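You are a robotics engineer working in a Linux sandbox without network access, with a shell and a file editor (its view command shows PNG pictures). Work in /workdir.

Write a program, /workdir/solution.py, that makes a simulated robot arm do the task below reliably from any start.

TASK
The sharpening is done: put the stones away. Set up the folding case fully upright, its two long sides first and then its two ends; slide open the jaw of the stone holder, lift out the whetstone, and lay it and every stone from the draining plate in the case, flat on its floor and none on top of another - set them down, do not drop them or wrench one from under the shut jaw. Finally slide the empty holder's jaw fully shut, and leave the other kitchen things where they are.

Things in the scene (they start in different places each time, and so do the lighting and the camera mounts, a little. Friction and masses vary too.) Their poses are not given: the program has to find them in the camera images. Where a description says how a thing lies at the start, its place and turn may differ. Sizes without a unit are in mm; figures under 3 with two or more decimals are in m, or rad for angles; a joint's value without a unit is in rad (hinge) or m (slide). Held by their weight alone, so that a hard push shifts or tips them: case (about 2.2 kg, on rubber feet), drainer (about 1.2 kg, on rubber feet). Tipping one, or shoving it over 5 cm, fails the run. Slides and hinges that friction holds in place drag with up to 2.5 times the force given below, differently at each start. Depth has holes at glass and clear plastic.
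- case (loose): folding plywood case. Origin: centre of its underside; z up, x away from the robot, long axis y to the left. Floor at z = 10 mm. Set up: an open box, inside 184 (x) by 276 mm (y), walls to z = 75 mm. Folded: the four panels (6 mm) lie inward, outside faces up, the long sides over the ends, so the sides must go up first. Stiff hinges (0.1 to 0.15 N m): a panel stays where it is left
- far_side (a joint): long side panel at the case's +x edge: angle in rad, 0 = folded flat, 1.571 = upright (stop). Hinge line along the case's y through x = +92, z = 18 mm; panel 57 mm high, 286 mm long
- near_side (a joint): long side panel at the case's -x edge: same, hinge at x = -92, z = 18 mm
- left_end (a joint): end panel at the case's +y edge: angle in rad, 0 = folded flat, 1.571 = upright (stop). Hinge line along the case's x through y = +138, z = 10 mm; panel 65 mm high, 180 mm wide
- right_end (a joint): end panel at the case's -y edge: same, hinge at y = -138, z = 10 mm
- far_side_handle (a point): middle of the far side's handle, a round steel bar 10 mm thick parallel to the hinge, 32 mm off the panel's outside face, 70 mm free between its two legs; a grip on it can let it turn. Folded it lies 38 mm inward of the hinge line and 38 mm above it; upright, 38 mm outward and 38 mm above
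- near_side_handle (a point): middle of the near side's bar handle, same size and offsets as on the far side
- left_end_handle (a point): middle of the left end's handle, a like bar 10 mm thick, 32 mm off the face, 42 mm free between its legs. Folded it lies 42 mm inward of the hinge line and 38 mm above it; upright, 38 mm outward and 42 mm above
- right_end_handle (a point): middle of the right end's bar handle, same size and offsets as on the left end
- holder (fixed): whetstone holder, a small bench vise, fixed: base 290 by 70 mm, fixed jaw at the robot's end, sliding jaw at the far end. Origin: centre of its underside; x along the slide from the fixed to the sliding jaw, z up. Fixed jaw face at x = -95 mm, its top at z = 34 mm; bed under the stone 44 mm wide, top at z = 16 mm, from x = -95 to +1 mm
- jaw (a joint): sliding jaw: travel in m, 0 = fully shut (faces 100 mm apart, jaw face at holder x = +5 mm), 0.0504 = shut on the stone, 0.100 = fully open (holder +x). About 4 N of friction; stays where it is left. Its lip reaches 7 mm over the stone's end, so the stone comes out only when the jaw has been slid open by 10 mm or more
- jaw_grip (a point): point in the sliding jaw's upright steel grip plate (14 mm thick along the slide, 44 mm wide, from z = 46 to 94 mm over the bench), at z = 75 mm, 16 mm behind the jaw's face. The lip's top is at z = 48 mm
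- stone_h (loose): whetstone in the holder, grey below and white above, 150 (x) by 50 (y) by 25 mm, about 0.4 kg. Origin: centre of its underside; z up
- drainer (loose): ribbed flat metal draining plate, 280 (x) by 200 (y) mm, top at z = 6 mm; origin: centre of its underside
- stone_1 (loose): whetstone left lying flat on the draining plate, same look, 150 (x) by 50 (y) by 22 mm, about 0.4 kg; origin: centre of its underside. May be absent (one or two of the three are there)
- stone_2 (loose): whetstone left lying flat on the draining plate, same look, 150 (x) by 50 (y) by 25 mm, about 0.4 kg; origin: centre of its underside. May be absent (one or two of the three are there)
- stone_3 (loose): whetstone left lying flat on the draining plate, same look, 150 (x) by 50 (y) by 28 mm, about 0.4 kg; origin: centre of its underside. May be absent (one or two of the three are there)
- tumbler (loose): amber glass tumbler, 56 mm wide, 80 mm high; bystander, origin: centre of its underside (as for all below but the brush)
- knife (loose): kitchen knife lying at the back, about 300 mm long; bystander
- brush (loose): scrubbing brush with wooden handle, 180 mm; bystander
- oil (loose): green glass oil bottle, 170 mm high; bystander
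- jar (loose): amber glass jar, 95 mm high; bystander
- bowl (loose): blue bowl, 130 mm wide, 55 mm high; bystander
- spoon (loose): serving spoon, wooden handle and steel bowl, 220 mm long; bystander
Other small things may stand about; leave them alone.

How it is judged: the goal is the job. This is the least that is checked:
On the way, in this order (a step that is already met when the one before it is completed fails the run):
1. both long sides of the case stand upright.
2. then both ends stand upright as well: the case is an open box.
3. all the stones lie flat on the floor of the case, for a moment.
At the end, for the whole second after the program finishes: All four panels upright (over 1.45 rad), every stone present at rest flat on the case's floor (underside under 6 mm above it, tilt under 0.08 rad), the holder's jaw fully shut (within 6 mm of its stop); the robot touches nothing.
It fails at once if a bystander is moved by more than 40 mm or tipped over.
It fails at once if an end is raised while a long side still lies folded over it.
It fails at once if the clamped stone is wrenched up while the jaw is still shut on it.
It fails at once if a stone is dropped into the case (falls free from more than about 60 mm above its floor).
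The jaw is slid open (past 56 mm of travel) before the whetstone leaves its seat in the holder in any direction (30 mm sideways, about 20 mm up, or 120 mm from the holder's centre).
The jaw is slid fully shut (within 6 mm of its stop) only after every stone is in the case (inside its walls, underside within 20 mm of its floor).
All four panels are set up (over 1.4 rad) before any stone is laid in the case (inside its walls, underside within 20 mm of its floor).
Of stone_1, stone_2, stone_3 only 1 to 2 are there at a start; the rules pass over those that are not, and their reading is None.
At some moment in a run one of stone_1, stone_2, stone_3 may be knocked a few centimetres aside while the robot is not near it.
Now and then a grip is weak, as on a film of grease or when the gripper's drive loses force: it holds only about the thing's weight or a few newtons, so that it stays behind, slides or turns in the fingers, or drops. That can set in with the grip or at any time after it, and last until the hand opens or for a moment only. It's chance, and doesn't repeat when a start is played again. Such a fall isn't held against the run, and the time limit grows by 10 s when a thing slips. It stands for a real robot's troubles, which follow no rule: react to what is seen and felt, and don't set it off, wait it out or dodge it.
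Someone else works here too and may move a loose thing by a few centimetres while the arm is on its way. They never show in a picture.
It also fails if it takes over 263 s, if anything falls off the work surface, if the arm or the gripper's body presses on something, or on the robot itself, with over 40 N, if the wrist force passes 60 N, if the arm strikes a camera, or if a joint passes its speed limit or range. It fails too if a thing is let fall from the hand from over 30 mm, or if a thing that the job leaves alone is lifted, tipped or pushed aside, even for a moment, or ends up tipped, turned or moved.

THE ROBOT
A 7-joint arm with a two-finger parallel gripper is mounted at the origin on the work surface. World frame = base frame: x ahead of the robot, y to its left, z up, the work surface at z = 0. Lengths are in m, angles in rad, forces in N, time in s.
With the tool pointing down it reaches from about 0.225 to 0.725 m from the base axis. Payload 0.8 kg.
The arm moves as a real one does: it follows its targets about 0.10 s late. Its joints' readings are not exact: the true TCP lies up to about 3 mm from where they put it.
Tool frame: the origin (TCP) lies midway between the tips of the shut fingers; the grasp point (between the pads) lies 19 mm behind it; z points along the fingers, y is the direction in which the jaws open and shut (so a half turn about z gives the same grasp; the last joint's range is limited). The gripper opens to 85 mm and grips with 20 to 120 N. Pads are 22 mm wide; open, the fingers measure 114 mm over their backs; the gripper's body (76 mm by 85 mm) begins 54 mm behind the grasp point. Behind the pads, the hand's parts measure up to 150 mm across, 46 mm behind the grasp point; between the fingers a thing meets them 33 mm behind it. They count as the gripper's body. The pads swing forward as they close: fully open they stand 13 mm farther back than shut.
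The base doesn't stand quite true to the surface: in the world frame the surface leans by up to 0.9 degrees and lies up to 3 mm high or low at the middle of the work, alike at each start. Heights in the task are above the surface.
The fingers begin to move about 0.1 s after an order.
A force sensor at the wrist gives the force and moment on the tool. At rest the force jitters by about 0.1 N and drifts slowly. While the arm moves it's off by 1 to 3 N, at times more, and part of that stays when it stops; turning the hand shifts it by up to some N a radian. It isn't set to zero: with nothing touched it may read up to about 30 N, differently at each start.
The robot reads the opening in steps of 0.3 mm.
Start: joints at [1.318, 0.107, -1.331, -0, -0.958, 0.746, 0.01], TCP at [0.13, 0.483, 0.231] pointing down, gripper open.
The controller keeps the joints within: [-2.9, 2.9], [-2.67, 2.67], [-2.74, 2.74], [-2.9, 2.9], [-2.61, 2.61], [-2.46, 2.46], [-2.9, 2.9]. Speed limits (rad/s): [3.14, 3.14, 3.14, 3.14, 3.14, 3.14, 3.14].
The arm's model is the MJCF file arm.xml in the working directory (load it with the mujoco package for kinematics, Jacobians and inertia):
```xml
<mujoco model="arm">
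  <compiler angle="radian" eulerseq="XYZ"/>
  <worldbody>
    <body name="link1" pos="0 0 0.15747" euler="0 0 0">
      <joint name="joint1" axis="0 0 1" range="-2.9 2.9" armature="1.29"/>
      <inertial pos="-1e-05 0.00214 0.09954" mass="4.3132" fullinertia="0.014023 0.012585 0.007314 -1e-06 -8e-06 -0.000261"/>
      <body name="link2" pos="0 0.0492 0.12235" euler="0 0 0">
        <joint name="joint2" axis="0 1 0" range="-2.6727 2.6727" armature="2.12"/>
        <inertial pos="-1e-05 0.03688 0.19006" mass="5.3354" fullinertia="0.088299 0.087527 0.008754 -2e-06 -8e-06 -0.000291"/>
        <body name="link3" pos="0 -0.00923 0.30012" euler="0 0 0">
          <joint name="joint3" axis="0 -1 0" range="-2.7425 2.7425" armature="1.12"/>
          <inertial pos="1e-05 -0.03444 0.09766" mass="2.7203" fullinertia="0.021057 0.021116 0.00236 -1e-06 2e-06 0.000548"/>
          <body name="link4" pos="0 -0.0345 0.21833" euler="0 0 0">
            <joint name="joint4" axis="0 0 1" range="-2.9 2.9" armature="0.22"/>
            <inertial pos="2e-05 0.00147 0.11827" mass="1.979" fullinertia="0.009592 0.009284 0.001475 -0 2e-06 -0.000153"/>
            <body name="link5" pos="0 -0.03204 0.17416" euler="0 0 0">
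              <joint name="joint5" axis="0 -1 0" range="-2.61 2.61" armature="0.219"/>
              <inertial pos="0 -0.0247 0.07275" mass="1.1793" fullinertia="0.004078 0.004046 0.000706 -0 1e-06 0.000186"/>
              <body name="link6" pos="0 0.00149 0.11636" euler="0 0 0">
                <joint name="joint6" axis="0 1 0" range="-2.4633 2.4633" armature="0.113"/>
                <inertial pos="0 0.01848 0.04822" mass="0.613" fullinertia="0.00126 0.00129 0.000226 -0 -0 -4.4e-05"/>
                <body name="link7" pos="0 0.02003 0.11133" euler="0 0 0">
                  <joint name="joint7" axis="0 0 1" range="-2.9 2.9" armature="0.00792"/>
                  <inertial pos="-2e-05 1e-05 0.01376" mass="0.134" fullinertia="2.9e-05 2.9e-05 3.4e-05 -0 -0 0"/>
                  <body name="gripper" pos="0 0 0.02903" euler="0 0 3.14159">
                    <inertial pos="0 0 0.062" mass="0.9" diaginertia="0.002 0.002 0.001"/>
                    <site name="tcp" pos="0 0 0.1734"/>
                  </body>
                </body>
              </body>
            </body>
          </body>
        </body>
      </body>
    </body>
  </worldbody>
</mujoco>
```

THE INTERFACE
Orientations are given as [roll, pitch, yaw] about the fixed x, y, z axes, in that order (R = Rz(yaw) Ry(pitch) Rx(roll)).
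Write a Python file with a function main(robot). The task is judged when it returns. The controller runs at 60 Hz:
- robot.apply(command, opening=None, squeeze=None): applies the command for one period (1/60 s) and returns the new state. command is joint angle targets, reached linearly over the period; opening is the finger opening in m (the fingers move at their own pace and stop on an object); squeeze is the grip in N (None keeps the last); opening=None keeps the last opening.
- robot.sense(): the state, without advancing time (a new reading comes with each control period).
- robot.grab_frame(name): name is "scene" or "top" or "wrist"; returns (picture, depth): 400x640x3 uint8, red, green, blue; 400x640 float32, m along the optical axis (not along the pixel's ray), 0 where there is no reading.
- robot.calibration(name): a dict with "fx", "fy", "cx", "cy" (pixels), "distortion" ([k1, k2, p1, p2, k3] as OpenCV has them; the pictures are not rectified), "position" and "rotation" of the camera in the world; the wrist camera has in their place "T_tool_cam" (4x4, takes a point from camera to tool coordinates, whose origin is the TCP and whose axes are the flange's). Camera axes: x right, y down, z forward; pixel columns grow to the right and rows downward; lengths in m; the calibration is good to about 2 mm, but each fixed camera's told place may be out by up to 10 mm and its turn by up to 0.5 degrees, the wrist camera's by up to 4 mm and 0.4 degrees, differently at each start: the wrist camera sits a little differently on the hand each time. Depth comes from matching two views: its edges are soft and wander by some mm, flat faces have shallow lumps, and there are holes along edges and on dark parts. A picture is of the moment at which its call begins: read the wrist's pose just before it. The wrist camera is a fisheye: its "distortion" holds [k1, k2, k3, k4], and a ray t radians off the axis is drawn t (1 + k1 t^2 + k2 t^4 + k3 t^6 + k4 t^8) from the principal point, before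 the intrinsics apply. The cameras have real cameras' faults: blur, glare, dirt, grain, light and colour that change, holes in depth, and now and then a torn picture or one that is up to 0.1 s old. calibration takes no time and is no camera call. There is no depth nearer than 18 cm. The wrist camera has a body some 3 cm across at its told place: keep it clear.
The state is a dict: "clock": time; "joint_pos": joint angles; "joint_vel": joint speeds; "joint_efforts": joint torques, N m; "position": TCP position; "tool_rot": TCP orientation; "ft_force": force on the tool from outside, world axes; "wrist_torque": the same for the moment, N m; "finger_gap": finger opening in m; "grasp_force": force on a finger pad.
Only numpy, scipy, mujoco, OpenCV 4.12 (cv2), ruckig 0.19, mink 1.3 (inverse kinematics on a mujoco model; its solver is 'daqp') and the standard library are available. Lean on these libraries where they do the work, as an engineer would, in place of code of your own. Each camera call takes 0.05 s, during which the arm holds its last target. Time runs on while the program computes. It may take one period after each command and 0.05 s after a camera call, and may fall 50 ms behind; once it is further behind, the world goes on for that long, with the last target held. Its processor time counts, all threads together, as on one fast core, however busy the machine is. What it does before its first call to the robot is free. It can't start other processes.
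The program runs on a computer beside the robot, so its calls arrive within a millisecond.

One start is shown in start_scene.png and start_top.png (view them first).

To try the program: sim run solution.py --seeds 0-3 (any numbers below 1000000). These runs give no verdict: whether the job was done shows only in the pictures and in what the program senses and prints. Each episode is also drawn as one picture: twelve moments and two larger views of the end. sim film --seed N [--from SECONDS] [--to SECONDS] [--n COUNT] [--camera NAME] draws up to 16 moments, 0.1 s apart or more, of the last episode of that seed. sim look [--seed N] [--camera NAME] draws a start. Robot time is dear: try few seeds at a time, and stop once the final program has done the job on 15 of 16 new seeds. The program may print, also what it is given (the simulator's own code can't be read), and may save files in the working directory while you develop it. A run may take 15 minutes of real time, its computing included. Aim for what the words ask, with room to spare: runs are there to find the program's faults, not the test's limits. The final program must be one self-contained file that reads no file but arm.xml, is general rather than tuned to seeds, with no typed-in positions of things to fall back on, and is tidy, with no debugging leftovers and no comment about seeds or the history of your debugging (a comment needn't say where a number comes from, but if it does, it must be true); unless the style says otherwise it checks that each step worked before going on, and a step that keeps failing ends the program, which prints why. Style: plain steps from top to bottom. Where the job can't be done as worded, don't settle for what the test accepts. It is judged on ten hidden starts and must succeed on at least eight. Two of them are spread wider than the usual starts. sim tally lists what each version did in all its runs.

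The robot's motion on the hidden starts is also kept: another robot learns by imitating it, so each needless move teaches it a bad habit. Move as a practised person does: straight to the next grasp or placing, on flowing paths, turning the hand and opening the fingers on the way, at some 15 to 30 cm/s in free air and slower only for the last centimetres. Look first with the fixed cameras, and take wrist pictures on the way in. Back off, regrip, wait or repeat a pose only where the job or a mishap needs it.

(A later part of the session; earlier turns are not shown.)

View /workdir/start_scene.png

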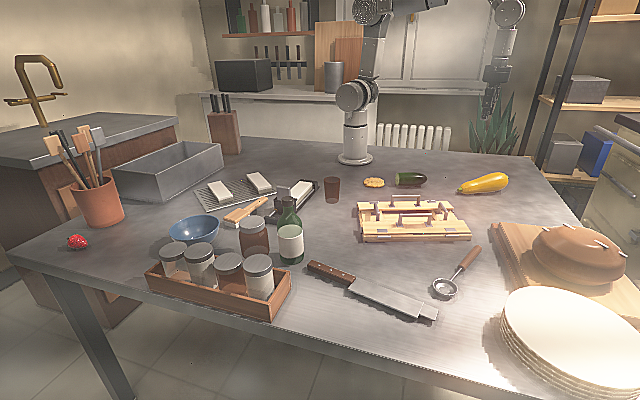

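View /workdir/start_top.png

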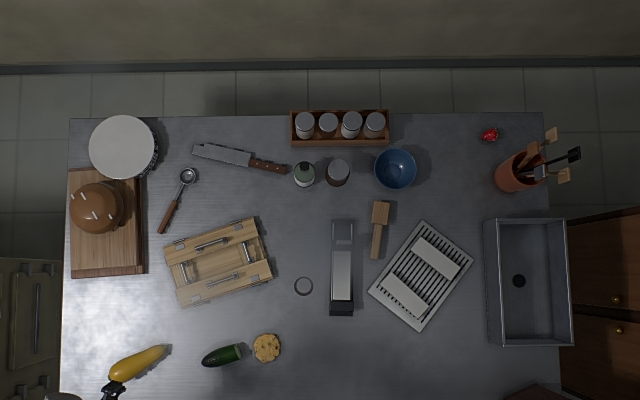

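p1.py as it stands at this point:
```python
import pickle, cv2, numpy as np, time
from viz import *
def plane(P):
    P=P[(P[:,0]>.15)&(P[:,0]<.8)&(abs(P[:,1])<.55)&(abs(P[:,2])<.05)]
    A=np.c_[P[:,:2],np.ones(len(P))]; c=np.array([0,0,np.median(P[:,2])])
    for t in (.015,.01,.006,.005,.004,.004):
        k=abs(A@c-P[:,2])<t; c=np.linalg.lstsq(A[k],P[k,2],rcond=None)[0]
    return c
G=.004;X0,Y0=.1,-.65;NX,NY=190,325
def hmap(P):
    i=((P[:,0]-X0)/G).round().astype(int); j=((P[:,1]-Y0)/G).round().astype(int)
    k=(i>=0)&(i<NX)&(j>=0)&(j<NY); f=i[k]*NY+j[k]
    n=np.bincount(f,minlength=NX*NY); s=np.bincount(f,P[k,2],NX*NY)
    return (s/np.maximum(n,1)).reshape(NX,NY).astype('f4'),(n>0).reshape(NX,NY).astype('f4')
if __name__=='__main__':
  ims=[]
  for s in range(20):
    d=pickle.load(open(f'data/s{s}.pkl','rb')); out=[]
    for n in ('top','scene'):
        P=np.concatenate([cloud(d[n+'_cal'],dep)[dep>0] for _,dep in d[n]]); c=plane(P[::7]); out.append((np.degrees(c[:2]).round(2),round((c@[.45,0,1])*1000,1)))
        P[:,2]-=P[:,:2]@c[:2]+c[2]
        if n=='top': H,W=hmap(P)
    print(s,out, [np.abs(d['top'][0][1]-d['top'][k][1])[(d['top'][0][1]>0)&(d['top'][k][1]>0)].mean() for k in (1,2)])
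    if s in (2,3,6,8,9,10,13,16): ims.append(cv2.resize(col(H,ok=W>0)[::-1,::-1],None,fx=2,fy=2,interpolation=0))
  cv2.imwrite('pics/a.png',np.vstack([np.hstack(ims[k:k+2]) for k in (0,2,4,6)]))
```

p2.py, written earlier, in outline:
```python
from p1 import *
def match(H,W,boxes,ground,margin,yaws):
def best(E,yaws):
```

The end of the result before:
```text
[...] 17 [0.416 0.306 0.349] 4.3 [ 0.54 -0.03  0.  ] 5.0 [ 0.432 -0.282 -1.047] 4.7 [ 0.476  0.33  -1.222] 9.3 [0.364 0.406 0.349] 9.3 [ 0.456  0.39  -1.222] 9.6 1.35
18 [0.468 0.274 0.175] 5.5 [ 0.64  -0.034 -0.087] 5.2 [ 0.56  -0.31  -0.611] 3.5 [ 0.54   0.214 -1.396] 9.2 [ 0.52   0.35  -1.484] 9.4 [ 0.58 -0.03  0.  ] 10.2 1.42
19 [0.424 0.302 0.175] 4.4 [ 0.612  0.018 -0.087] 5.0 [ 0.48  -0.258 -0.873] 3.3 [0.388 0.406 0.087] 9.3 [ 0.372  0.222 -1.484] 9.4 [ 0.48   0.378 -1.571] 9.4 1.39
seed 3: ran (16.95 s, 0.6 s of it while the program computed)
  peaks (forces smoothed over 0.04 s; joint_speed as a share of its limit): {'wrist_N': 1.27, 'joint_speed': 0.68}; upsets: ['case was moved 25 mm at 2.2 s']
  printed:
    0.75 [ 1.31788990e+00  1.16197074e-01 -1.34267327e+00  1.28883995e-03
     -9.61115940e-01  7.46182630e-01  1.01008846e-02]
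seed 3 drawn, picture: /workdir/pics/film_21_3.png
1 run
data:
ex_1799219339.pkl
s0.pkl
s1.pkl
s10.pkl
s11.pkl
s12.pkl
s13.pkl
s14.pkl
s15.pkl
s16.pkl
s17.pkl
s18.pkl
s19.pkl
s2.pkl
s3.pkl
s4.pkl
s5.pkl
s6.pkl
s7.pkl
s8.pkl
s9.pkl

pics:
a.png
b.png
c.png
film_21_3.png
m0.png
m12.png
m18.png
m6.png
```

```bash
cd /workdir; cat > v2.py <<'E'
from p1 import *
import glob
np.set_printoptions(precision=4,suppress=True,linewidth=160)
d=pickle.load(open(glob.glob('data/ex_*')[0],'rb')); cal=d['cal']; r=rays(cal); rows=[]
for s,(im,dep) in d['pics']:
    T=np.eye(4); T[:3,:3]=Rot.from_euler('xyz',s['tool_rot']).as_matrix(); T[:3,3]=s['position']; T=T@cal['T_tool_cam']
    P=(r*dep[...,None])@T[:3,:3].T+T[:3,3]; c=plane(P[dep>0][::5]); print(s['position'],s['tool_rot'],np.degrees(c[:2]),c@[.45,0,1],s['ft_force'])
    rows.append(np.hstack([im[...,::-1],col(P[...,2]-P[...,:2]@c[:2]-c[2],ok=dep>0)]))
cv2.imwrite('pics/a.png',np.vstack([rows[i] for i in (0,1,2,3)])); cv2.imwrite('pics/b.png',np.vstack([rows[i] for i in (5,6,7)]))
for p,q,s in d['log'][::15]: print(round(s['clock'],2),p,(s['position']-p[:3])*1000,(s['joint_pos']-q)*1000,s['ft_force'].round(1),round(s['finger_gap'],4),round(s['grasp_force'],1))
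E
python v2.py
```

View /workdir/pics/a.png

View /workdir/pics/b.png

View /workdir/pics/film_21_3.png

```text
[0.5157 0.1843 0.1201] [ 3.1416 -0.0002  1.8331] [ 3.0173 -0.5059] 0.004735022100861318 [ 1.9304 -0.2206 -0.1407]
[0.6202 0.2118 0.1096] [-3.1409  0.0002  1.8324] [-2.6106  2.6037] 0.008166155880880339 [ 2.124  -0.3675  0.038 ]
[0.5436 0.2907 0.111 ] [-3.1414 -0.0016  0.2615] [ 0.7343 -2.438 ] 0.01597190147853831 [ 2.3158 -0.4379 -0.0253]
[0.5927 0.1054 0.11  ] [3.1414 0.0002 0.2623] [0.399  2.2898] 0.0030782661566729585 [ 2.1979 -0.3983 -0.1958]
[0.5925 0.1052 0.16  ] [3.1416 0.0007 0.2618] [ 0.6106 -0.2567] 0.0006156134747824886 [ 2.4136 -0.4555 -0.1234]
[ 0.6928 -0.1581  0.1495] [ 3.1415  0.001  -0.1743] [ 0.1863 -0.3462] 0.0029103077846241894 [ 2.158  -0.5896  0.0722]
[ 0.605  -0.1427  0.1212] [ 3.1414 -0.0025 -0.1746] [-0.0684 -0.6299] 0.002703016379684991 [ 2.5017 -0.6547 -0.2862]
[ 0.5039 -0.382   0.1201] [3.1416 0.0001 0.8728] [0.5823 0.1657] 0.005388235355927961 [ 2.3235 -0.0301 -0.4233]
0.77 [0.1299 0.4827 0.2309 1.308 ] [ -1.9314  -5.624  -10.2587] [ -0.1189   9.6684 -11.2396   1.2852  -3.1438   0.6042   0.1031] [ 2.2 -0.3 -0.6] 0.0854 0.0
1.02 [0.1339 0.4797 0.2298 1.3134] [-4.7889 -1.6733 -6.3599] [ 7.2285 10.2639 -2.5078  1.5086 -1.2051  3.0848  9.5677] [ 2.   0.9 -0.4] 0.0639 0.0
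1.27 [0.1543 0.4639 0.2239 1.3411] [-10.0906   8.7168   3.1425] [24.1211 12.9035 19.4904  0.8719  5.0064  9.4077 35.9295] [1.9 0.4 0.5] 0.036 0.0
1.52 [0.1963 0.4314 0.2119 1.3982] [-18.1253  14.908    5.7458] [46.2964 16.1422 28.1396  0.8908  4.943  14.7042 69.3052] [ 0.7 -0.6 -1. ] 0.036 0.0
1.77 [0.2569 0.3845 0.1944 1.4806] [-24.2174  19.9453   7.9423] [66.1595  6.9157 24.057   0.7985  0.442  14.7188 98.1843] [ 2.  -0.4  1.6] 0.036 0.0
2.02 [0.3277 0.3297 0.1741 1.5769] [-27.4518  21.1509   9.243 ] [ 74.0287 -14.6472   6.8571   0.6411 -10.1732  10.034  110.8338] [1.  1.7 1.3] 0.036 0.0
2.27 [0.3978 0.2754 0.1539 1.6721] [-26.7455  18.9749   7.5537] [ 65.3014 -33.5619 -16.2743   0.063  -15.9791   2.7986 101.3957] [ 4.2  0.4 -0.5] 0.036 0.0
2.52 [0.4563 0.2301 0.1371 1.7516] [-21.2018  14.7558   5.1162] [ 45.8175 -37.3355 -27.7301  -0.0676 -15.8449  -5.0639  75.7344] [ 0.7 -0.5  0.3] 0.036 0.0
2.77 [0.4954 0.1998 0.1259 1.8048] [-13.527    8.2942   2.0729] [ 24.5509 -26.5862 -24.5855  -0.1141 -11.1269  -6.749   44.419 ] [ 2.7 -0.9 -0.7] 0.036 0.0
3.02 [0.5131 0.1861 0.1208 1.8289] [-5.7912  2.1118 -0.5038] [  7.4719 -10.1418 -12.3986  -0.0994  -4.901   -3.8796  16.3177] [ 2.  -0.8 -0.5] 0.036 0.0
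3.27 [0.5158 0.184  0.12   1.8326] [-0.6241  0.163  -0.1805] [ 0.6033 -0.8822 -1.3535  0.0955 -0.6023 -0.5643  0.9912] [ 2.2 -0.2 -0.1] 0.036 0.0
3.52 [0.5158 0.184  0.12   1.8326] [-0.2126  0.3585  0.1456] [ 0.629  -0.4937 -0.2414  0.164  -0.1837 -0.0807 -0.0638] [ 1.8 -0.1 -0.1] 0.036 0.0
3.82 [0.5172 0.1844 0.1199 1.8326] [-1.4475 -0.2357  0.1628] [ 0.3807 -4.1757 -4.4012  0.1727 -1.5067 -1.4988  0.1673] [ 2.  -0.1 -0. ] 0.036 0.0
4.07 [0.5431 0.1913 0.1174 1.8326] [-13.4562  -3.4301   1.6265] [  2.279  -42.3515 -46.3888   0.1919 -14.3915 -18.0759   2.0325] [ 2.  -0.9  0.2] 0.036 0.0
4.32 [0.59   0.2039 0.1129 1.8326] [-17.8802  -4.8026   0.4325] [  2.2884 -55.4881 -68.3373   0.1625 -21.1473 -32.0436   2.3967] [ 2.9 -0.3  0.1] 0.036 0.0
4.57 [0.6182 0.2114 0.1102 1.8326] [-7.3655 -2.2632 -2.9959] [  0.3752 -18.623  -30.0951   0.1528  -9.6016 -17.2113   0.9015] [2.5 0.7 0.3] 0.036 0.0
4.82 [0.6202 0.212  0.11   1.8326] [-0.5527 -0.3661 -1.6771] [-0.1466  2.3779 -0.1523 -0.1712 -0.5789 -0.1856  0.0153] [ 1.6  0.4 -0.1] 0.036 0.0
5.07 [0.6202 0.212  0.11   1.8326] [-0.1579 -0.2148 -0.7056] [-0.1469  1.2476  0.249  -0.1394 -0.096   0.2164 -0.0065] [ 2.5 -0.4  0. ] 0.036 0.0
5.37 [0.6183 0.2139 0.11   1.7949] [ 1.8822 -2.0845  0.3896] [ -3.8074   3.1091   4.8303  -0.2531   1.4327   2.9236 -29.6602] [ 2.7 -0.1 -0. ] 0.036 0.0
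5.62 [0.6064 0.226  0.11   1.5529] [ 7.6568 -6.5336  1.5834] [ -13.3502   10.9237   17.0548   -0.33      6.6917    9.2395 -124.9284] [ 2.6 -0.   0. ] 0.036 0.0
5.87 [0.5849 0.2481 0.11   1.1126] [10.8501 -9.2884  1.986 ] [ -19.8606   14.5554   22.3929   -0.2401    8.1842   11.791  -195.8054] [2.  1.5 0.2] 0.036 0.0
6.12 [0.5619 0.2715 0.11   0.6449] [10.174  -8.0996  2.3951] [ -18.628    11.0871   18.6635   -0.0862    6.8245    9.7056 -187.446 ] [ 3.4 -1.9  0.4] 0.036 0.0
6.37 [0.547  0.2868 0.11   0.3399] [ 6.1997 -3.7705  2.6273] [ -10.0703    4.2899   10.5117    0.0211    4.3597    5.5989 -105.054 ] [ 1.9  1.3 -0.5] 0.036 0.0
6.62 [0.5432 0.2907 0.11   0.262 ] [2.2617 0.26   2.6382] [ -1.3619  -0.9966   3.8938  -0.0345   2.4742   2.2738 -15.6459] [2.4 0.1 0.4] 0.036 0.0
6.87 [0.5432 0.2907 0.11   0.2618] [ 0.8077 -0.077   1.2589] [-0.6397 -1.256   0.9181 -0.1528  0.6705  0.6342 -0.2491] [ 2.2 -0.4 -0.2] 0.036 0.0
7.17 [0.5432 0.2904 0.11   0.2618] [0.3024 0.3164 0.9164] [ 0.3198 -1.0941  0.4653 -0.1631  0.285   0.2629  0.4545] [ 2.2 -0.6 -0.1] 0.036 0.0
7.42 [0.5491 0.2687 0.11   0.2618] [-4.8026 14.1632 -1.5242] [23.855  10.2379  9.6846  0.4694  2.8657  4.7991 20.2809] [ 1.9  0.7 -1. ] 0.0053 0.0
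7.67 [0.5654 0.2076 0.11   0.2618] [-6.7833 26.0599 -0.0821] [44.1662  9.7759 11.9204  0.0963  3.4602  5.4988 43.3141] [ 1.  -1.8  0.4] 0.0 0.0
7.92 [0.5834 0.1405 0.11   0.2618] [-5.7897 22.0003  0.0636] [38.1942 -0.1614 -0.0855 -0.4258  0.0242  0.1529 40.7652] [ 1.3 -0.5  1.4] 0.0 0.0
8.17 [0.5923 0.1074 0.11   0.2618] [-2.6527  5.1769 -0.238 ] [ 9.8002 -4.1397 -5.5549 -0.7648 -1.954  -2.7204 14.499 ] [ 2.4 -1.7 -0.3] 0.0 0.0
8.42 [0.5928 0.1053 0.11   0.2618] [-0.5419  0.3895  0.0053] [ 0.7956 -0.9358 -1.0649  0.0088 -0.8212 -0.5546  0.258 ] [ 2.2 -0.5 -0.2] 0.0 0.0
8.67 [0.5928 0.1053 0.11   0.2618] [-0.231   0.3689 -0.0566] [ 0.7044 -0.1628 -0.2879 -0.0482 -0.2819 -0.1609 -0.0421] [ 2.2 -0.2  0. ] 0.0 0.0
8.97 [0.5928 0.1053 0.1226 0.2618] [ -0.4488   0.1006 -11.0149] [  0.3653   9.125  -12.864   -0.0981   6.4856 -12.7457  -0.0425] [ 3.4 -0.7 -1.4] 0.0159 0.0
9.22 [0.5928 0.1053 0.1562 0.2618] [ 1.4961  0.6077 -8.9659] [  0.6524   4.7365 -14.0062  -0.1773   6.3193 -16.7843  -0.0465] [2.4 0.4 0.9] 0.053 0.0
9.47 [0.5928 0.1053 0.16   0.2618] [0.0188 0.131  0.1839] [ 0.2685 -0.4554 -0.1759 -0.0914 -0.0933 -0.3014 -0.0459] [ 2.1 -0.8  0. ] 0.0639 0.0
9.72 [0.5928 0.1053 0.16   0.2618] [-0.3442 -0.0778 -0.014 ] [ 0.0292 -0.2889 -0.3013 -0.0782 -0.5593  0.1453 -0.046 ] [ 2.2 -0.6 -0.4] 0.0639 0.0
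10.02 [0.5952 0.099  0.1598 0.2513] [-2.3137  5.177   0.1545] [ 9.0136 -3.6799 -3.9903  0.1808 -2.0628 -1.6943  0.5074] [ 2.1  0.5 -0.5] 0.0639 0.0
10.27 [0.6107 0.0584 0.1582 0.1841] [-7.7792 20.0727  0.7191] [ 33.9291 -16.6095 -18.5179   0.3601  -7.4556  -8.48     0.9291] [ 3.3 -0.9  0.7] 0.0639 0.0
10.52 [ 0.6387 -0.0155  0.1554  0.0618] [-11.6821  29.7609   0.6604] [ 47.0941 -36.3831 -43.6997   0.0879 -16.9363 -22.5594  -2.5025] [0.7 0.6 0.1] 0.0639 0.0
10.77 [ 0.6685 -0.0939  0.1524 -0.0681] [-11.3606  26.5971  -0.5866] [ 37.8217 -46.2489 -60.1847  -0.2903 -25.4854 -36.2135  -7.1578] [ 1.6 -0.5 -2. ] 0.0639 0.0
11.02 [ 0.688  -0.1451  0.1505 -0.1528] [-7.2471 12.3115 -2.8479] [ 15.5889 -28.8172 -42.7633  -0.4979 -21.0047 -29.8505  -6.3597] [ 2.5 -1.4  0.4] 0.0639 0.0
11.27 [ 0.6929 -0.1581  0.15   -0.1745] [-2.4495 -0.731  -3.6821] [-1.5188 -0.0626 -6.7885 -0.4365 -3.9468 -4.8798 -1.4579] [ 1.8 -1.1 -0.8] 0.0639 0.0
11.52 [ 0.6929 -0.1582  0.15   -0.1745] [-0.4573 -0.3671 -1.1432] [-0.5628  1.5938  0.0616 -0.1511 -0.4073  0.0553 -0.2055] [ 2.1 -0.4 -0.3] 0.0639 0.0
11.82 [ 0.6927 -0.1581  0.1499 -0.1745] [-0.0418  0.0291 -0.4764] [ 0.0836  1.6963  1.4159 -0.1054  0.3277  1.3226 -0.0415] [ 2.  -0.7 -0.5] 0.0639 0.0
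12.07 [ 0.6765 -0.1553  0.1444 -0.1745] [10.8931 -1.7041  4.534 ] [ 1.0592 34.2165 53.3362 -0.134  23.8421 38.1913  0.9763] [ 2.5 -1.  -0.2] 0.0639 0.0
12.32 [ 0.6377 -0.1484  0.1313 -0.1745] [17.5525 -1.969   7.7712] [ 2.9212 49.3036 79.0861 -0.098  26.3711 50.7615  2.0076] [ 1.8 -0.   0.2] 0.0639 0.0
12.57 [ 0.6084 -0.1432  0.1214 -0.1745] [ 9.9702 -0.6513  6.3857] [ 2.5376 21.5294 40.165  -0.1008 10.9322 24.4948  1.6068] [ 2.1 -1.  -0. ] 0.0639 0.0
12.82 [ 0.6043 -0.1425  0.12   -0.1745] [1.6993 0.4224 2.5902] [ 1.3338 -2.0324  2.5362 -0.106   1.5923  1.4648  0.5206] [ 1.8 -0.7 -0.2] 0.0639 0.0
13.07 [ 0.6043 -0.1425  0.12   -0.1745] [ 0.9948 -0.114   1.7297] [ 0.2484 -1.9704  0.9412 -0.1147  0.7436  0.0251  0.1685] [ 2.2 -0.5 -0.1] 0.0639 0.0
13.37 [ 0.6038 -0.1437  0.12   -0.1692] [0.5691 1.0707 0.2356] [ 1.9044  0.2703  0.7935 -0.0299  0.3632  0.4012  5.9446] [ 2.3 -0.6  0.1] 0.0639 0.0
13.62 [ 0.5978 -0.158   0.12   -0.107 ] [ 2.6009  7.9248 -1.7542] [13.3432  6.1427  4.1415  0.1623  1.243   2.2518 43.428 ] [ 2.  -1.3 -1.5] 0.0639 0.0
13.87 [ 0.5833 -0.1928  0.12    0.0452] [ 6.2053 15.6923 -1.4123] [27.268   7.0532  5.9172  0.1423  1.8436  2.8976 91.2806] [ 1.2 -1.9  0.2] 0.0639 0.0
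14.12 [ 0.562  -0.2436  0.12    0.2676] [ 8.3467 20.5569 -1.2538] [ 36.2119   2.6889   0.7848   0.028    0.3144   0.4546 123.7048] [-0.4  0.2 -0.1] 0.0639 0.0
14.37 [ 0.5388 -0.299   0.12    0.5097] [ 7.2873 20.9823 -1.4597] [ 35.8425  -6.624  -11.1091  -0.1201  -3.9724  -5.7748 126.5747] [ 3.  -0.7  0.8] 0.0639 0.0
14.62 [ 0.5193 -0.3455  0.12    0.7132] [ 4.6793 16.3344 -1.6584] [ 26.4032 -10.1055 -15.842   -0.2671  -6.0178  -7.9511  98.8302] [ 2.5 -1.7  0.2] 0.0639 0.0
14.87 [ 0.5076 -0.3735  0.12    0.8355] [ 1.1859  8.5771 -1.9854] [ 12.4099  -6.8028 -12.4002  -0.3199  -5.0455  -6.3876  52.4002] [ 1.  -1.   0.2] 0.0639 0.0
15.12 [ 0.5041 -0.3818  0.12    0.872 ] [-1.5069  1.8502 -1.9388] [ 1.0887 -1.2462 -5.3154 -0.261  -2.6591 -2.3847 10.4457] [ 2.6 -0.3  0.3] 0.0639 0.0
15.37 [ 0.504  -0.382   0.12    0.8727] [-0.3118  0.2922 -0.2749] [ 0.109  -0.3111 -0.888  -0.0535 -0.634  -0.4708  0.0284] [ 2.5 -0.1  0.1] 0.0639 0.0
```

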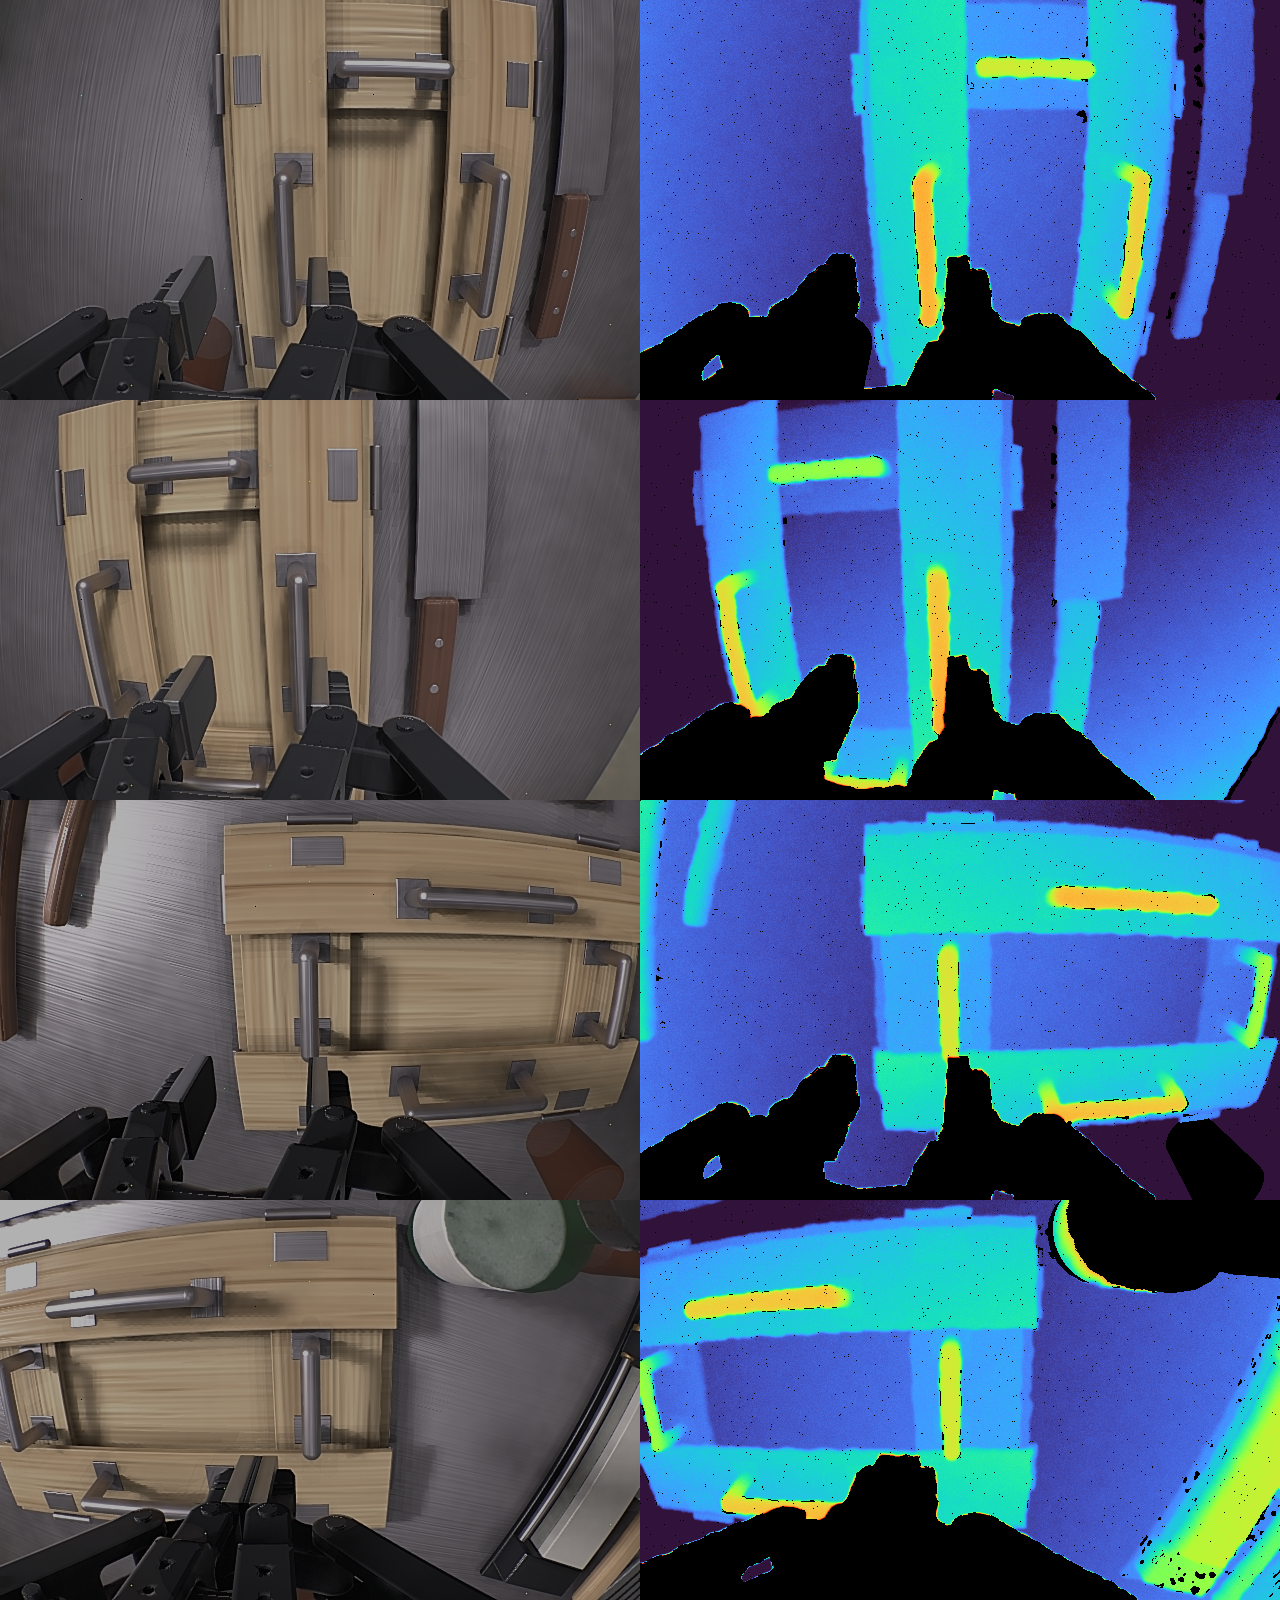

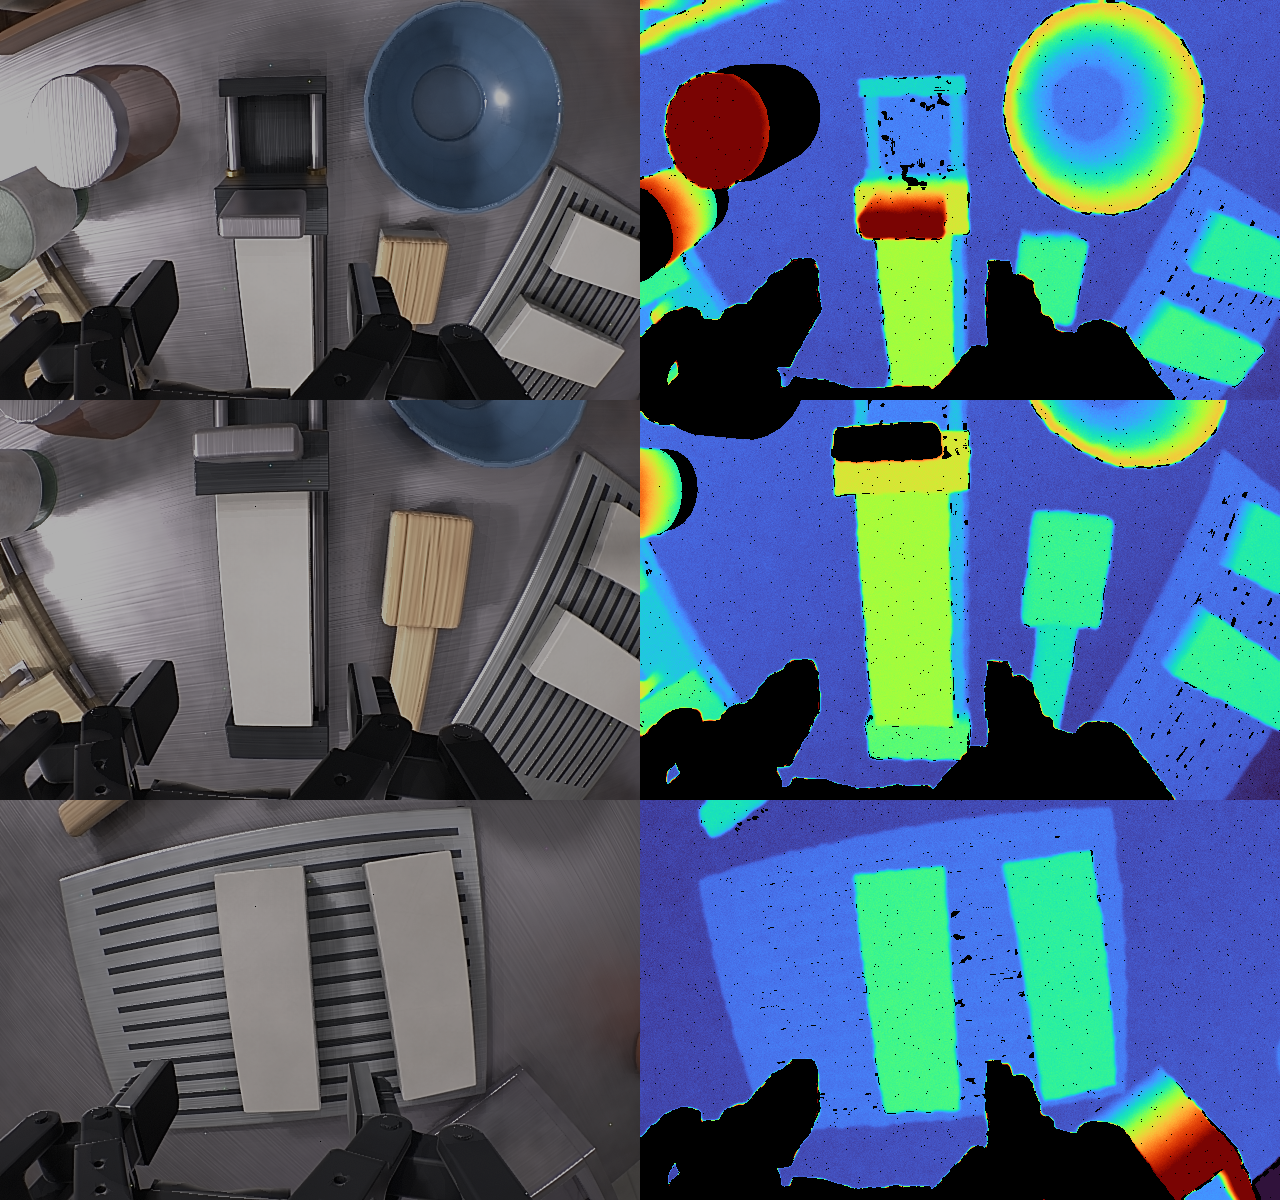

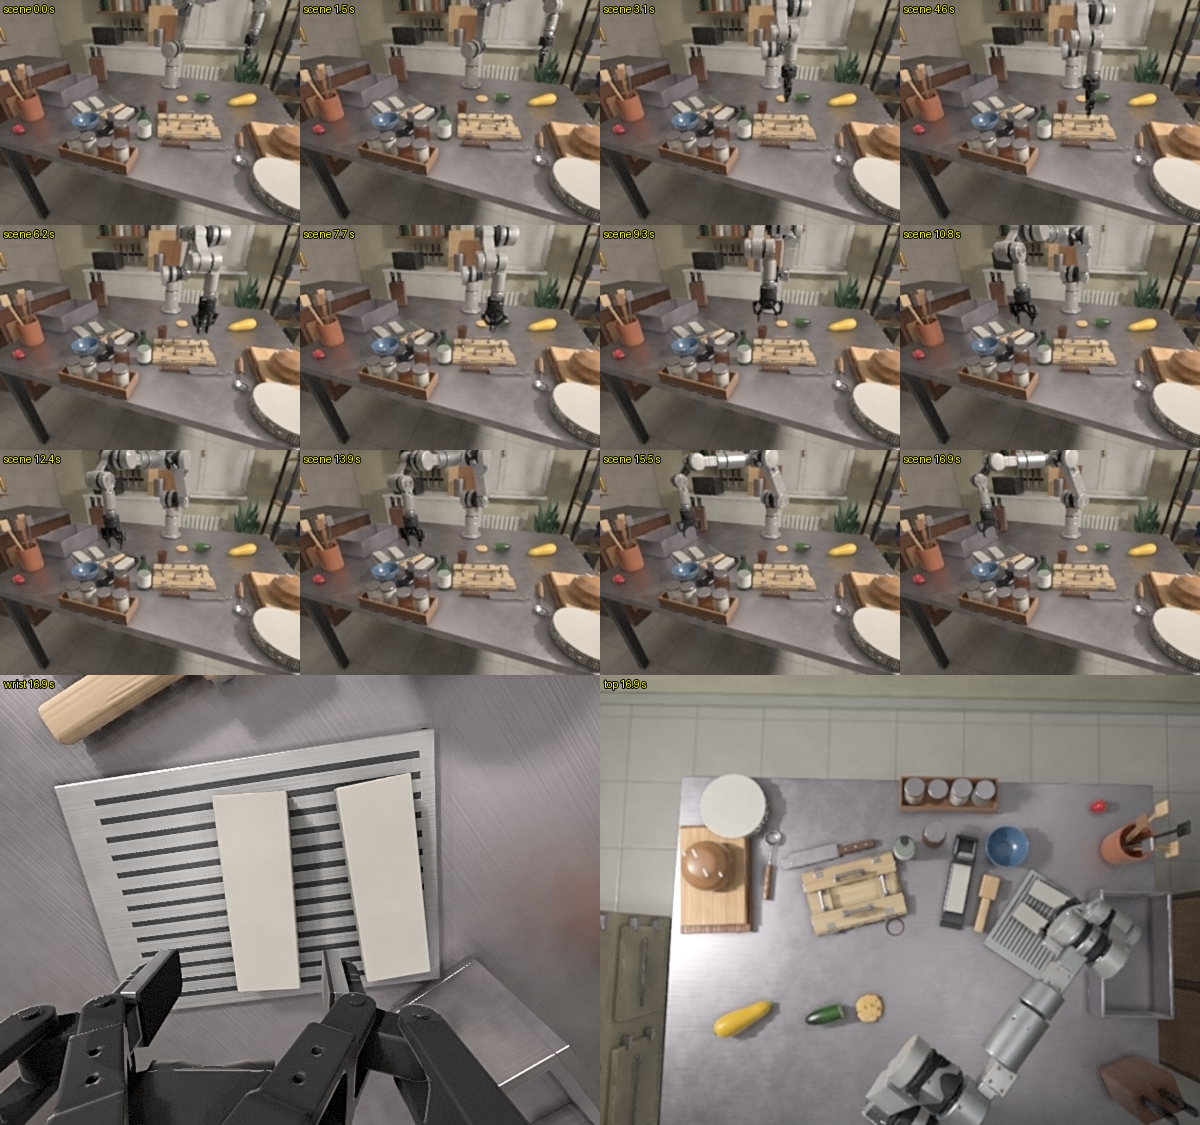

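```bash
cd /workdir; cat > v3.py <<'E'
from p2 import *
import glob
np.set_printoptions(precision=1,suppress=True,linewidth=200)
d=pickle.load(open(glob.glob('data/ex_*')[0],'rb')); cal=d['cal']; r=rays(cal)
def pts(k):
    s,(im,dep)=d['pics'][k]
    T=np.eye(4); T[:3,:3]=Rot.from_euler('xyz',s['tool_rot']).as_matrix(); T[:3,3]=s['position']; T=T@cal['T_tool_cam']
    P=((r*dep[...,None])@T[:3,:3].T+T[:3,3])[dep>0]
    A=np.c_[P[:,:2],np.ones(len(P))]; c=np.array([.012,-.005,0]); c[2]=np.percentile(P[:,2]-A@c,12)
    for t in (.004,.003,.002,.002): kk=abs(A@c-P[:,2])<t; c=np.linalg.lstsq(A[kk],P[kk,2],rcond=None)[0]
    print(k,'%.2f %.2f'%tuple(np.degrees(c[:2])),'%.4f'%(c@[*s['position'][:2],1]))
    n=np.array([-c[0],-c[1],1]); n/=np.linalg.norm(n); R=Rot.align_vectors([[0,0,1]],[n])[0].as_matrix()
    return (P-[0,0,c[2]])@R.T
def plot(P,a,b,lim,sc=3,cz=2):
    im=np.zeros((int((lim[3]-lim[2])*sc),int((lim[1]-lim[0])*sc),3),np.uint8)
    for g in range(-200,200,10):
        cv2.line(im,(int((g-lim[0])*sc),0),(int((g-lim[0])*sc),9999),(90,90,90) if g%50==0 else (40,40,40)); cv2.line(im,(0,int((lim[3]-g)*sc)),(9999,int((lim[3]-g)*sc)),(90,90,90) if g%50==0 else (40,40,40))
    P=P[np.argsort(P[:,2])]*1000; u=((P[:,a]-lim[0])*sc).astype(int); v=((lim[3]-P[:,b])*sc).astype(int); k=(u>=0)&(v>=0)&(u<im.shape[1])&(v<im.shape[0])
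    im[v[k],u[k]]=col(P[k,2:3]/1000)[:,0]; return im
def loc(P,p): c,s=np.cos(p[2]),np.sin(p[2]); Q=P-[p[0],p[1],0]; return Q@np.array([[c,-s,0],[s,c,0],[0,0,1]])
if __name__=='__main__':
    H=np.concatenate([pts(5),pts(6)]); k=(abs(H[:,2]-.041)<.0015)&(np.hypot(H[:,0]-.6,H[:,1]+.14)<.09); L=loc(H,d['hold'][0]); k=(abs(H[:,2]-.041)<.0015)&(abs(L[:,1])<.035)&(L[:,0]<.04)
    rc=cv2.minAreaRect(H[k,:2].astype('f4')); print(rc); yaw=np.radians((rc[2]+45)%90-45); L=loc(H,[*rc[0],yaw]); L[:,0]+=-.095-np.percentile(L[k,0],.3); L=L[(abs(L[:,1])<.045)]
    ims=[plot(L,0,1,(-170,190,-50,50),4),plot(L,0,2,(-170,190,-10,100),4),plot(L[(L[:,0]>-.08)&(L[:,0]<.04)],1,2,(-170,190,-10,50),4)]
    C=np.concatenate([pts(k) for k in (2,3,4)]); L=loc(C,d['case'][0]); k=(abs(C[:,2]-.024)<.001)&(abs(L[:,0])<.13)&(abs(L[:,1])<.17)&(L[:,0]<.1)
    n,lab=cv2.connectedComponents(np.zeros((2,2),np.uint8))
    k=(C[:,2]>.056)&(abs(L[:,0])<.1)&(abs(L[:,1])<.08); rc=cv2.minAreaRect(C[k,:2].astype('f4')); print(rc); L=loc(C,[*rc[0],np.radians((rc[2]+45)%90-45)]); L=L[(abs(L[:,0])<.11)&(abs(L[:,1])<.16)]
    ims+=[plot(L,1,0,(-180,180,-110,110),4)]
    cv2.imwrite('pics/a.png',np.vstack(ims))
    cv2.imwrite('pics/b.png',np.vstack([plot(L[abs(L[:,0])<.03],1,2,(-180,180,-10,70),4),plot(L[abs(L[:,1])<.07],0,2,(-180,180,-10,70),4)]))
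    for k in (0,1,7): pts(k)
E
python v3.py
cat > v4.py <<'E'
from p2 import *
np.set_printoptions(precision=0,suppress=True)
for s in range(20):
    d=pickle.load(open(f'data/s{s}.pkl','rb')); cal=d['top_cal']; deps=[x[1] for x in d['top']]
    case,hold,st=survey(cal,deps)
    hole=(np.max(deps,0)==0).astype('f4'); R=Rot.from_euler('xyz',cal['rotation']).as_matrix(); ry=rays(cal)@R.T
    T=np.zeros((31,31),'f4'); cv2.circle(T,(15,15),9,1,2); T-=T.mean(); E=cv2.filter2D(hole,-1,T); E[:190]=0;E[:,420:]=0;E[:,:150]=0;E[330:]=0
    i,j=np.unravel_index(E.argmax(),E.shape); p=cal['position']+ry[i,j]*(.06-cal['position'][2])/ry[i,j,2]
    f=lambda c:(np.array([[np.cos(c[2]),np.sin(c[2])],[-np.sin(c[2]),np.cos(c[2])]])@(p[:2]-c[:2]))*1000
    print(s,f(case[0]),f(hold[0]))
E
python v4.py
```

View /workdir/pics/a.png

View /workdir/pics/b.png

```text
5 0.65 -0.17 0.0044
6 0.64 -0.17 0.0032
((0.585124135017395, -0.13754263520240784), (0.06046675890684128, 0.15997645258903503), 80.5020523071289)
2 0.61 -0.27 -0.0001
3 0.60 -0.23 0.0016
4 0.61 -0.25 0.0016
((0.555768609046936, 0.19530904293060303), (0.1700892299413681, 0.15873025357723236), 14.968727111816406)
0 0.67 -0.42 0.0001
1 0.66 -0.41 0.0014
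7 0.65 -0.26 0.0031
0 [-158. -109.] [-264.  115.]
1 [-122. -154.] [-138.  131.]
2 [-176.  -23.] [-163.  167.]
3 [-124. -124.] [-175.  164.]
4 [-152. -161.] [-116.   93.]
5 [-141. -147.] [-1. 88.]
6 [-133. -139.] [-110.  134.]
7 [-172.  -89.] [-94. 119.]
8 [-181.  -79.] [-208.   77.]
9 [ -50. -383.] [  39. -119.]
10 [-167. -112.] [-149.  169.]
11 [-124. -163.] [-146.  195.]
12 [ -68. -245.] [-64. 106.]
13 [-103. -172.] [  8. 119.]
14 [-221.  -45.] [-161.  137.]
15 [-164. -280.] [-156.  101.]
16 [-123. -138.] [-235.   95.]
17 [ -52. -221.] [-97. 111.]
18 [-123. -173.] [-272.   93.]
19 [-126. -165.] [-291.   74.]
```

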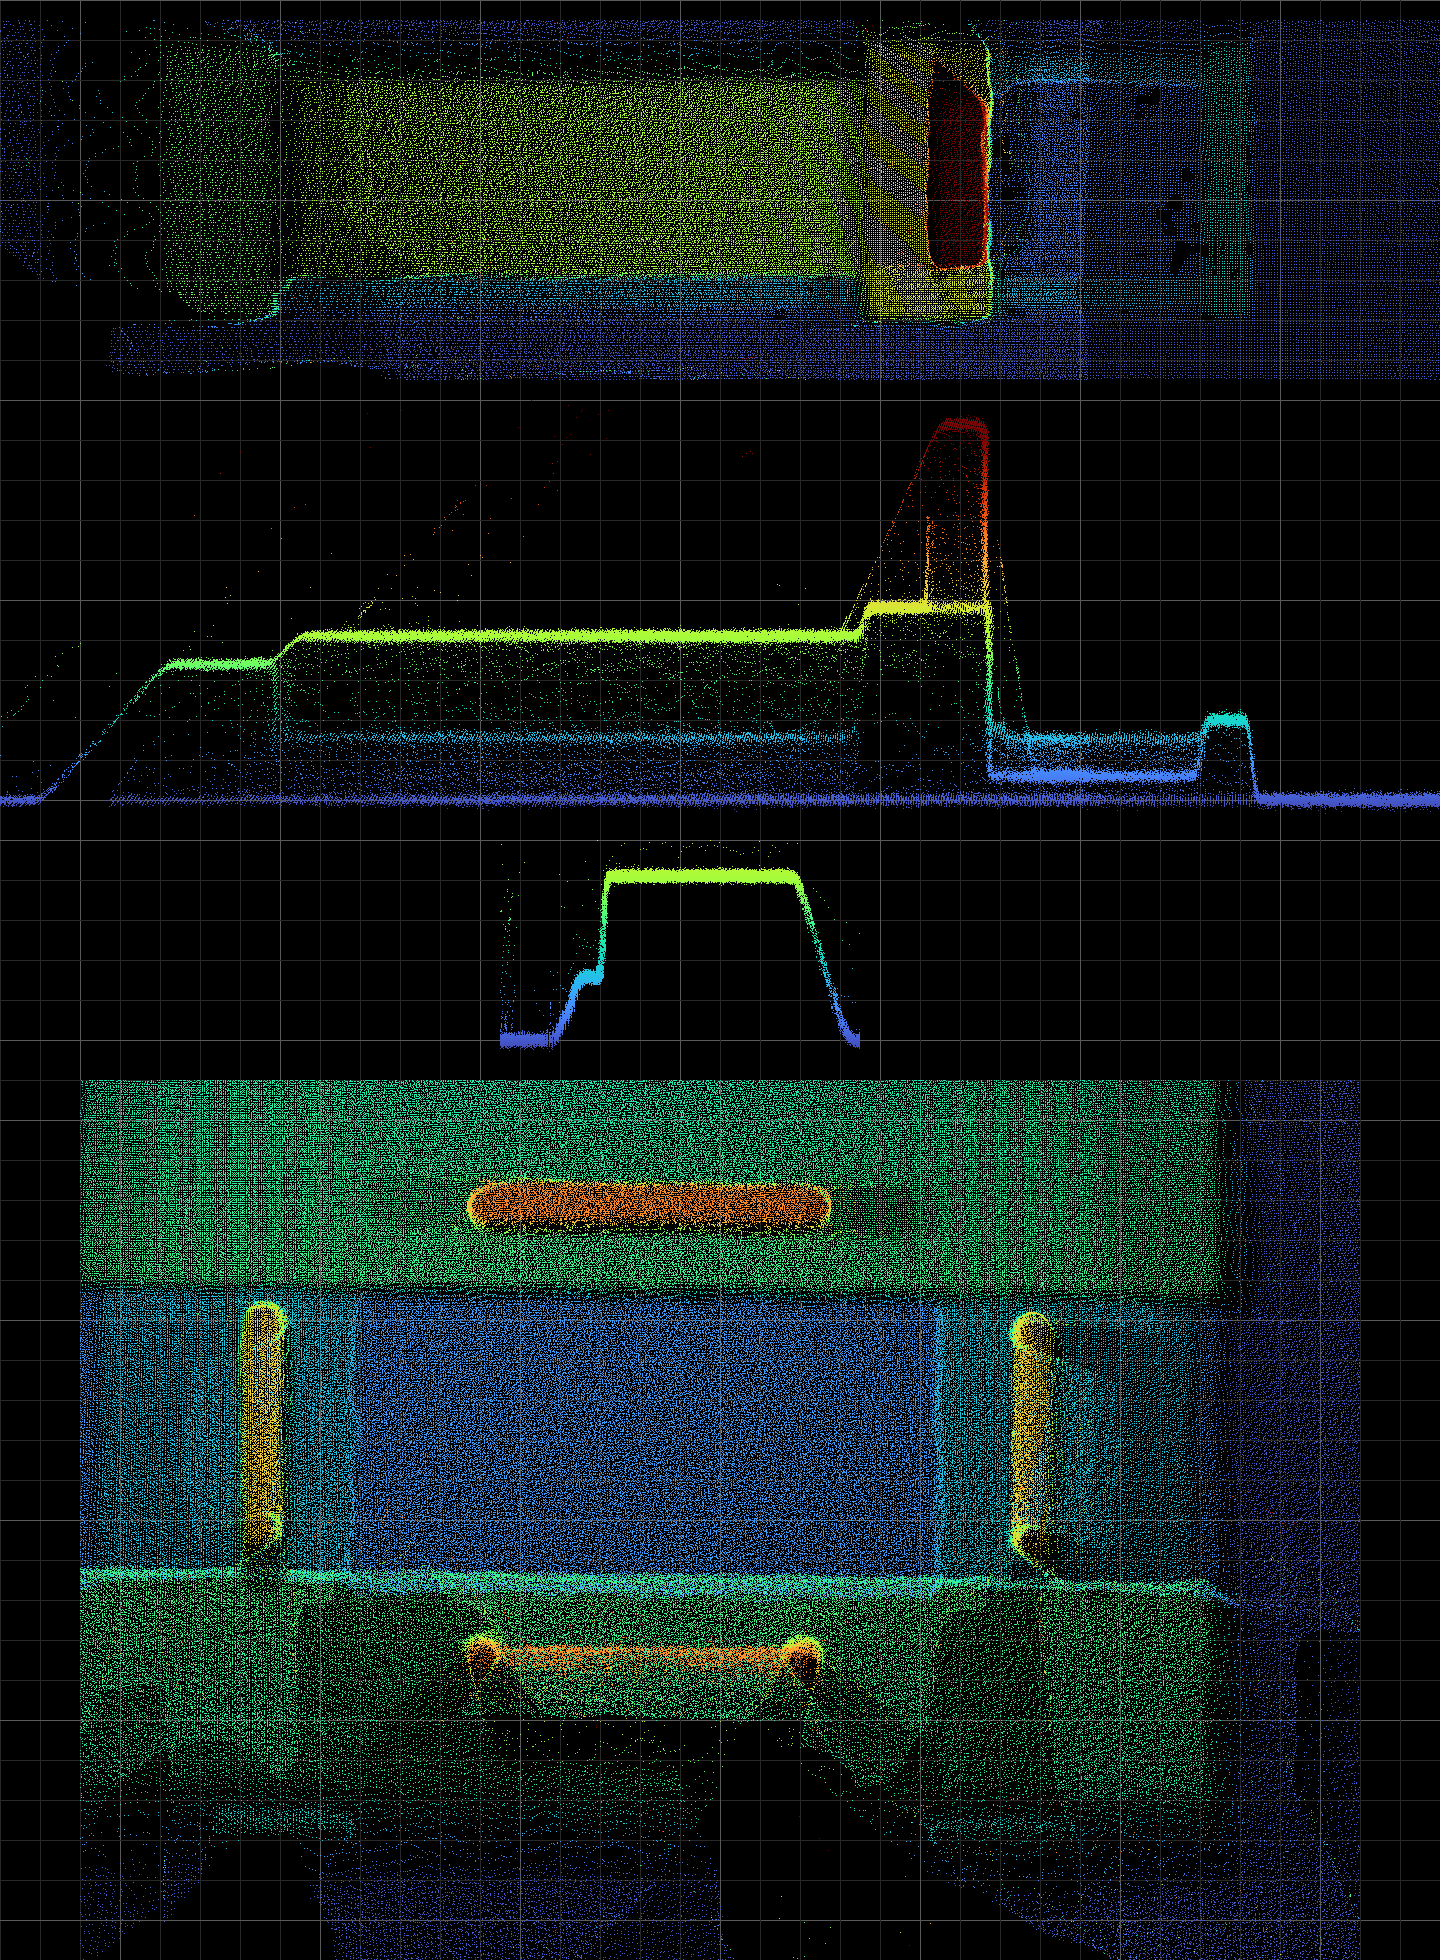

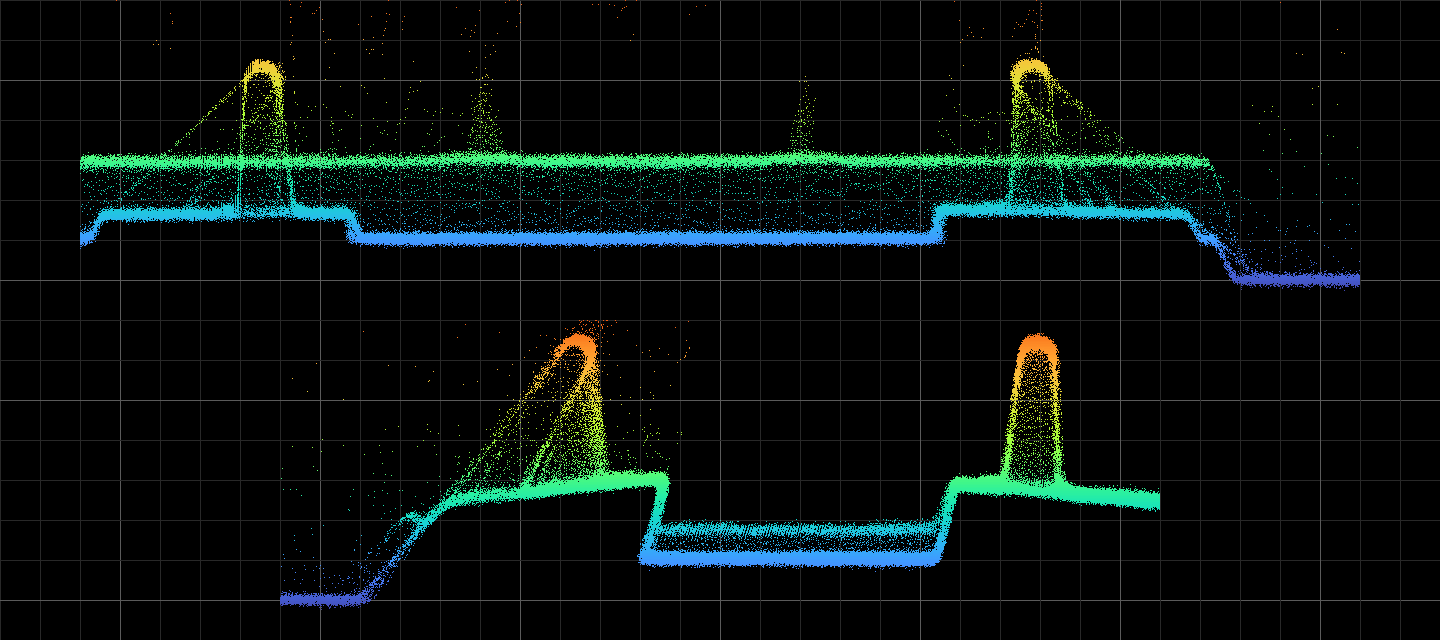

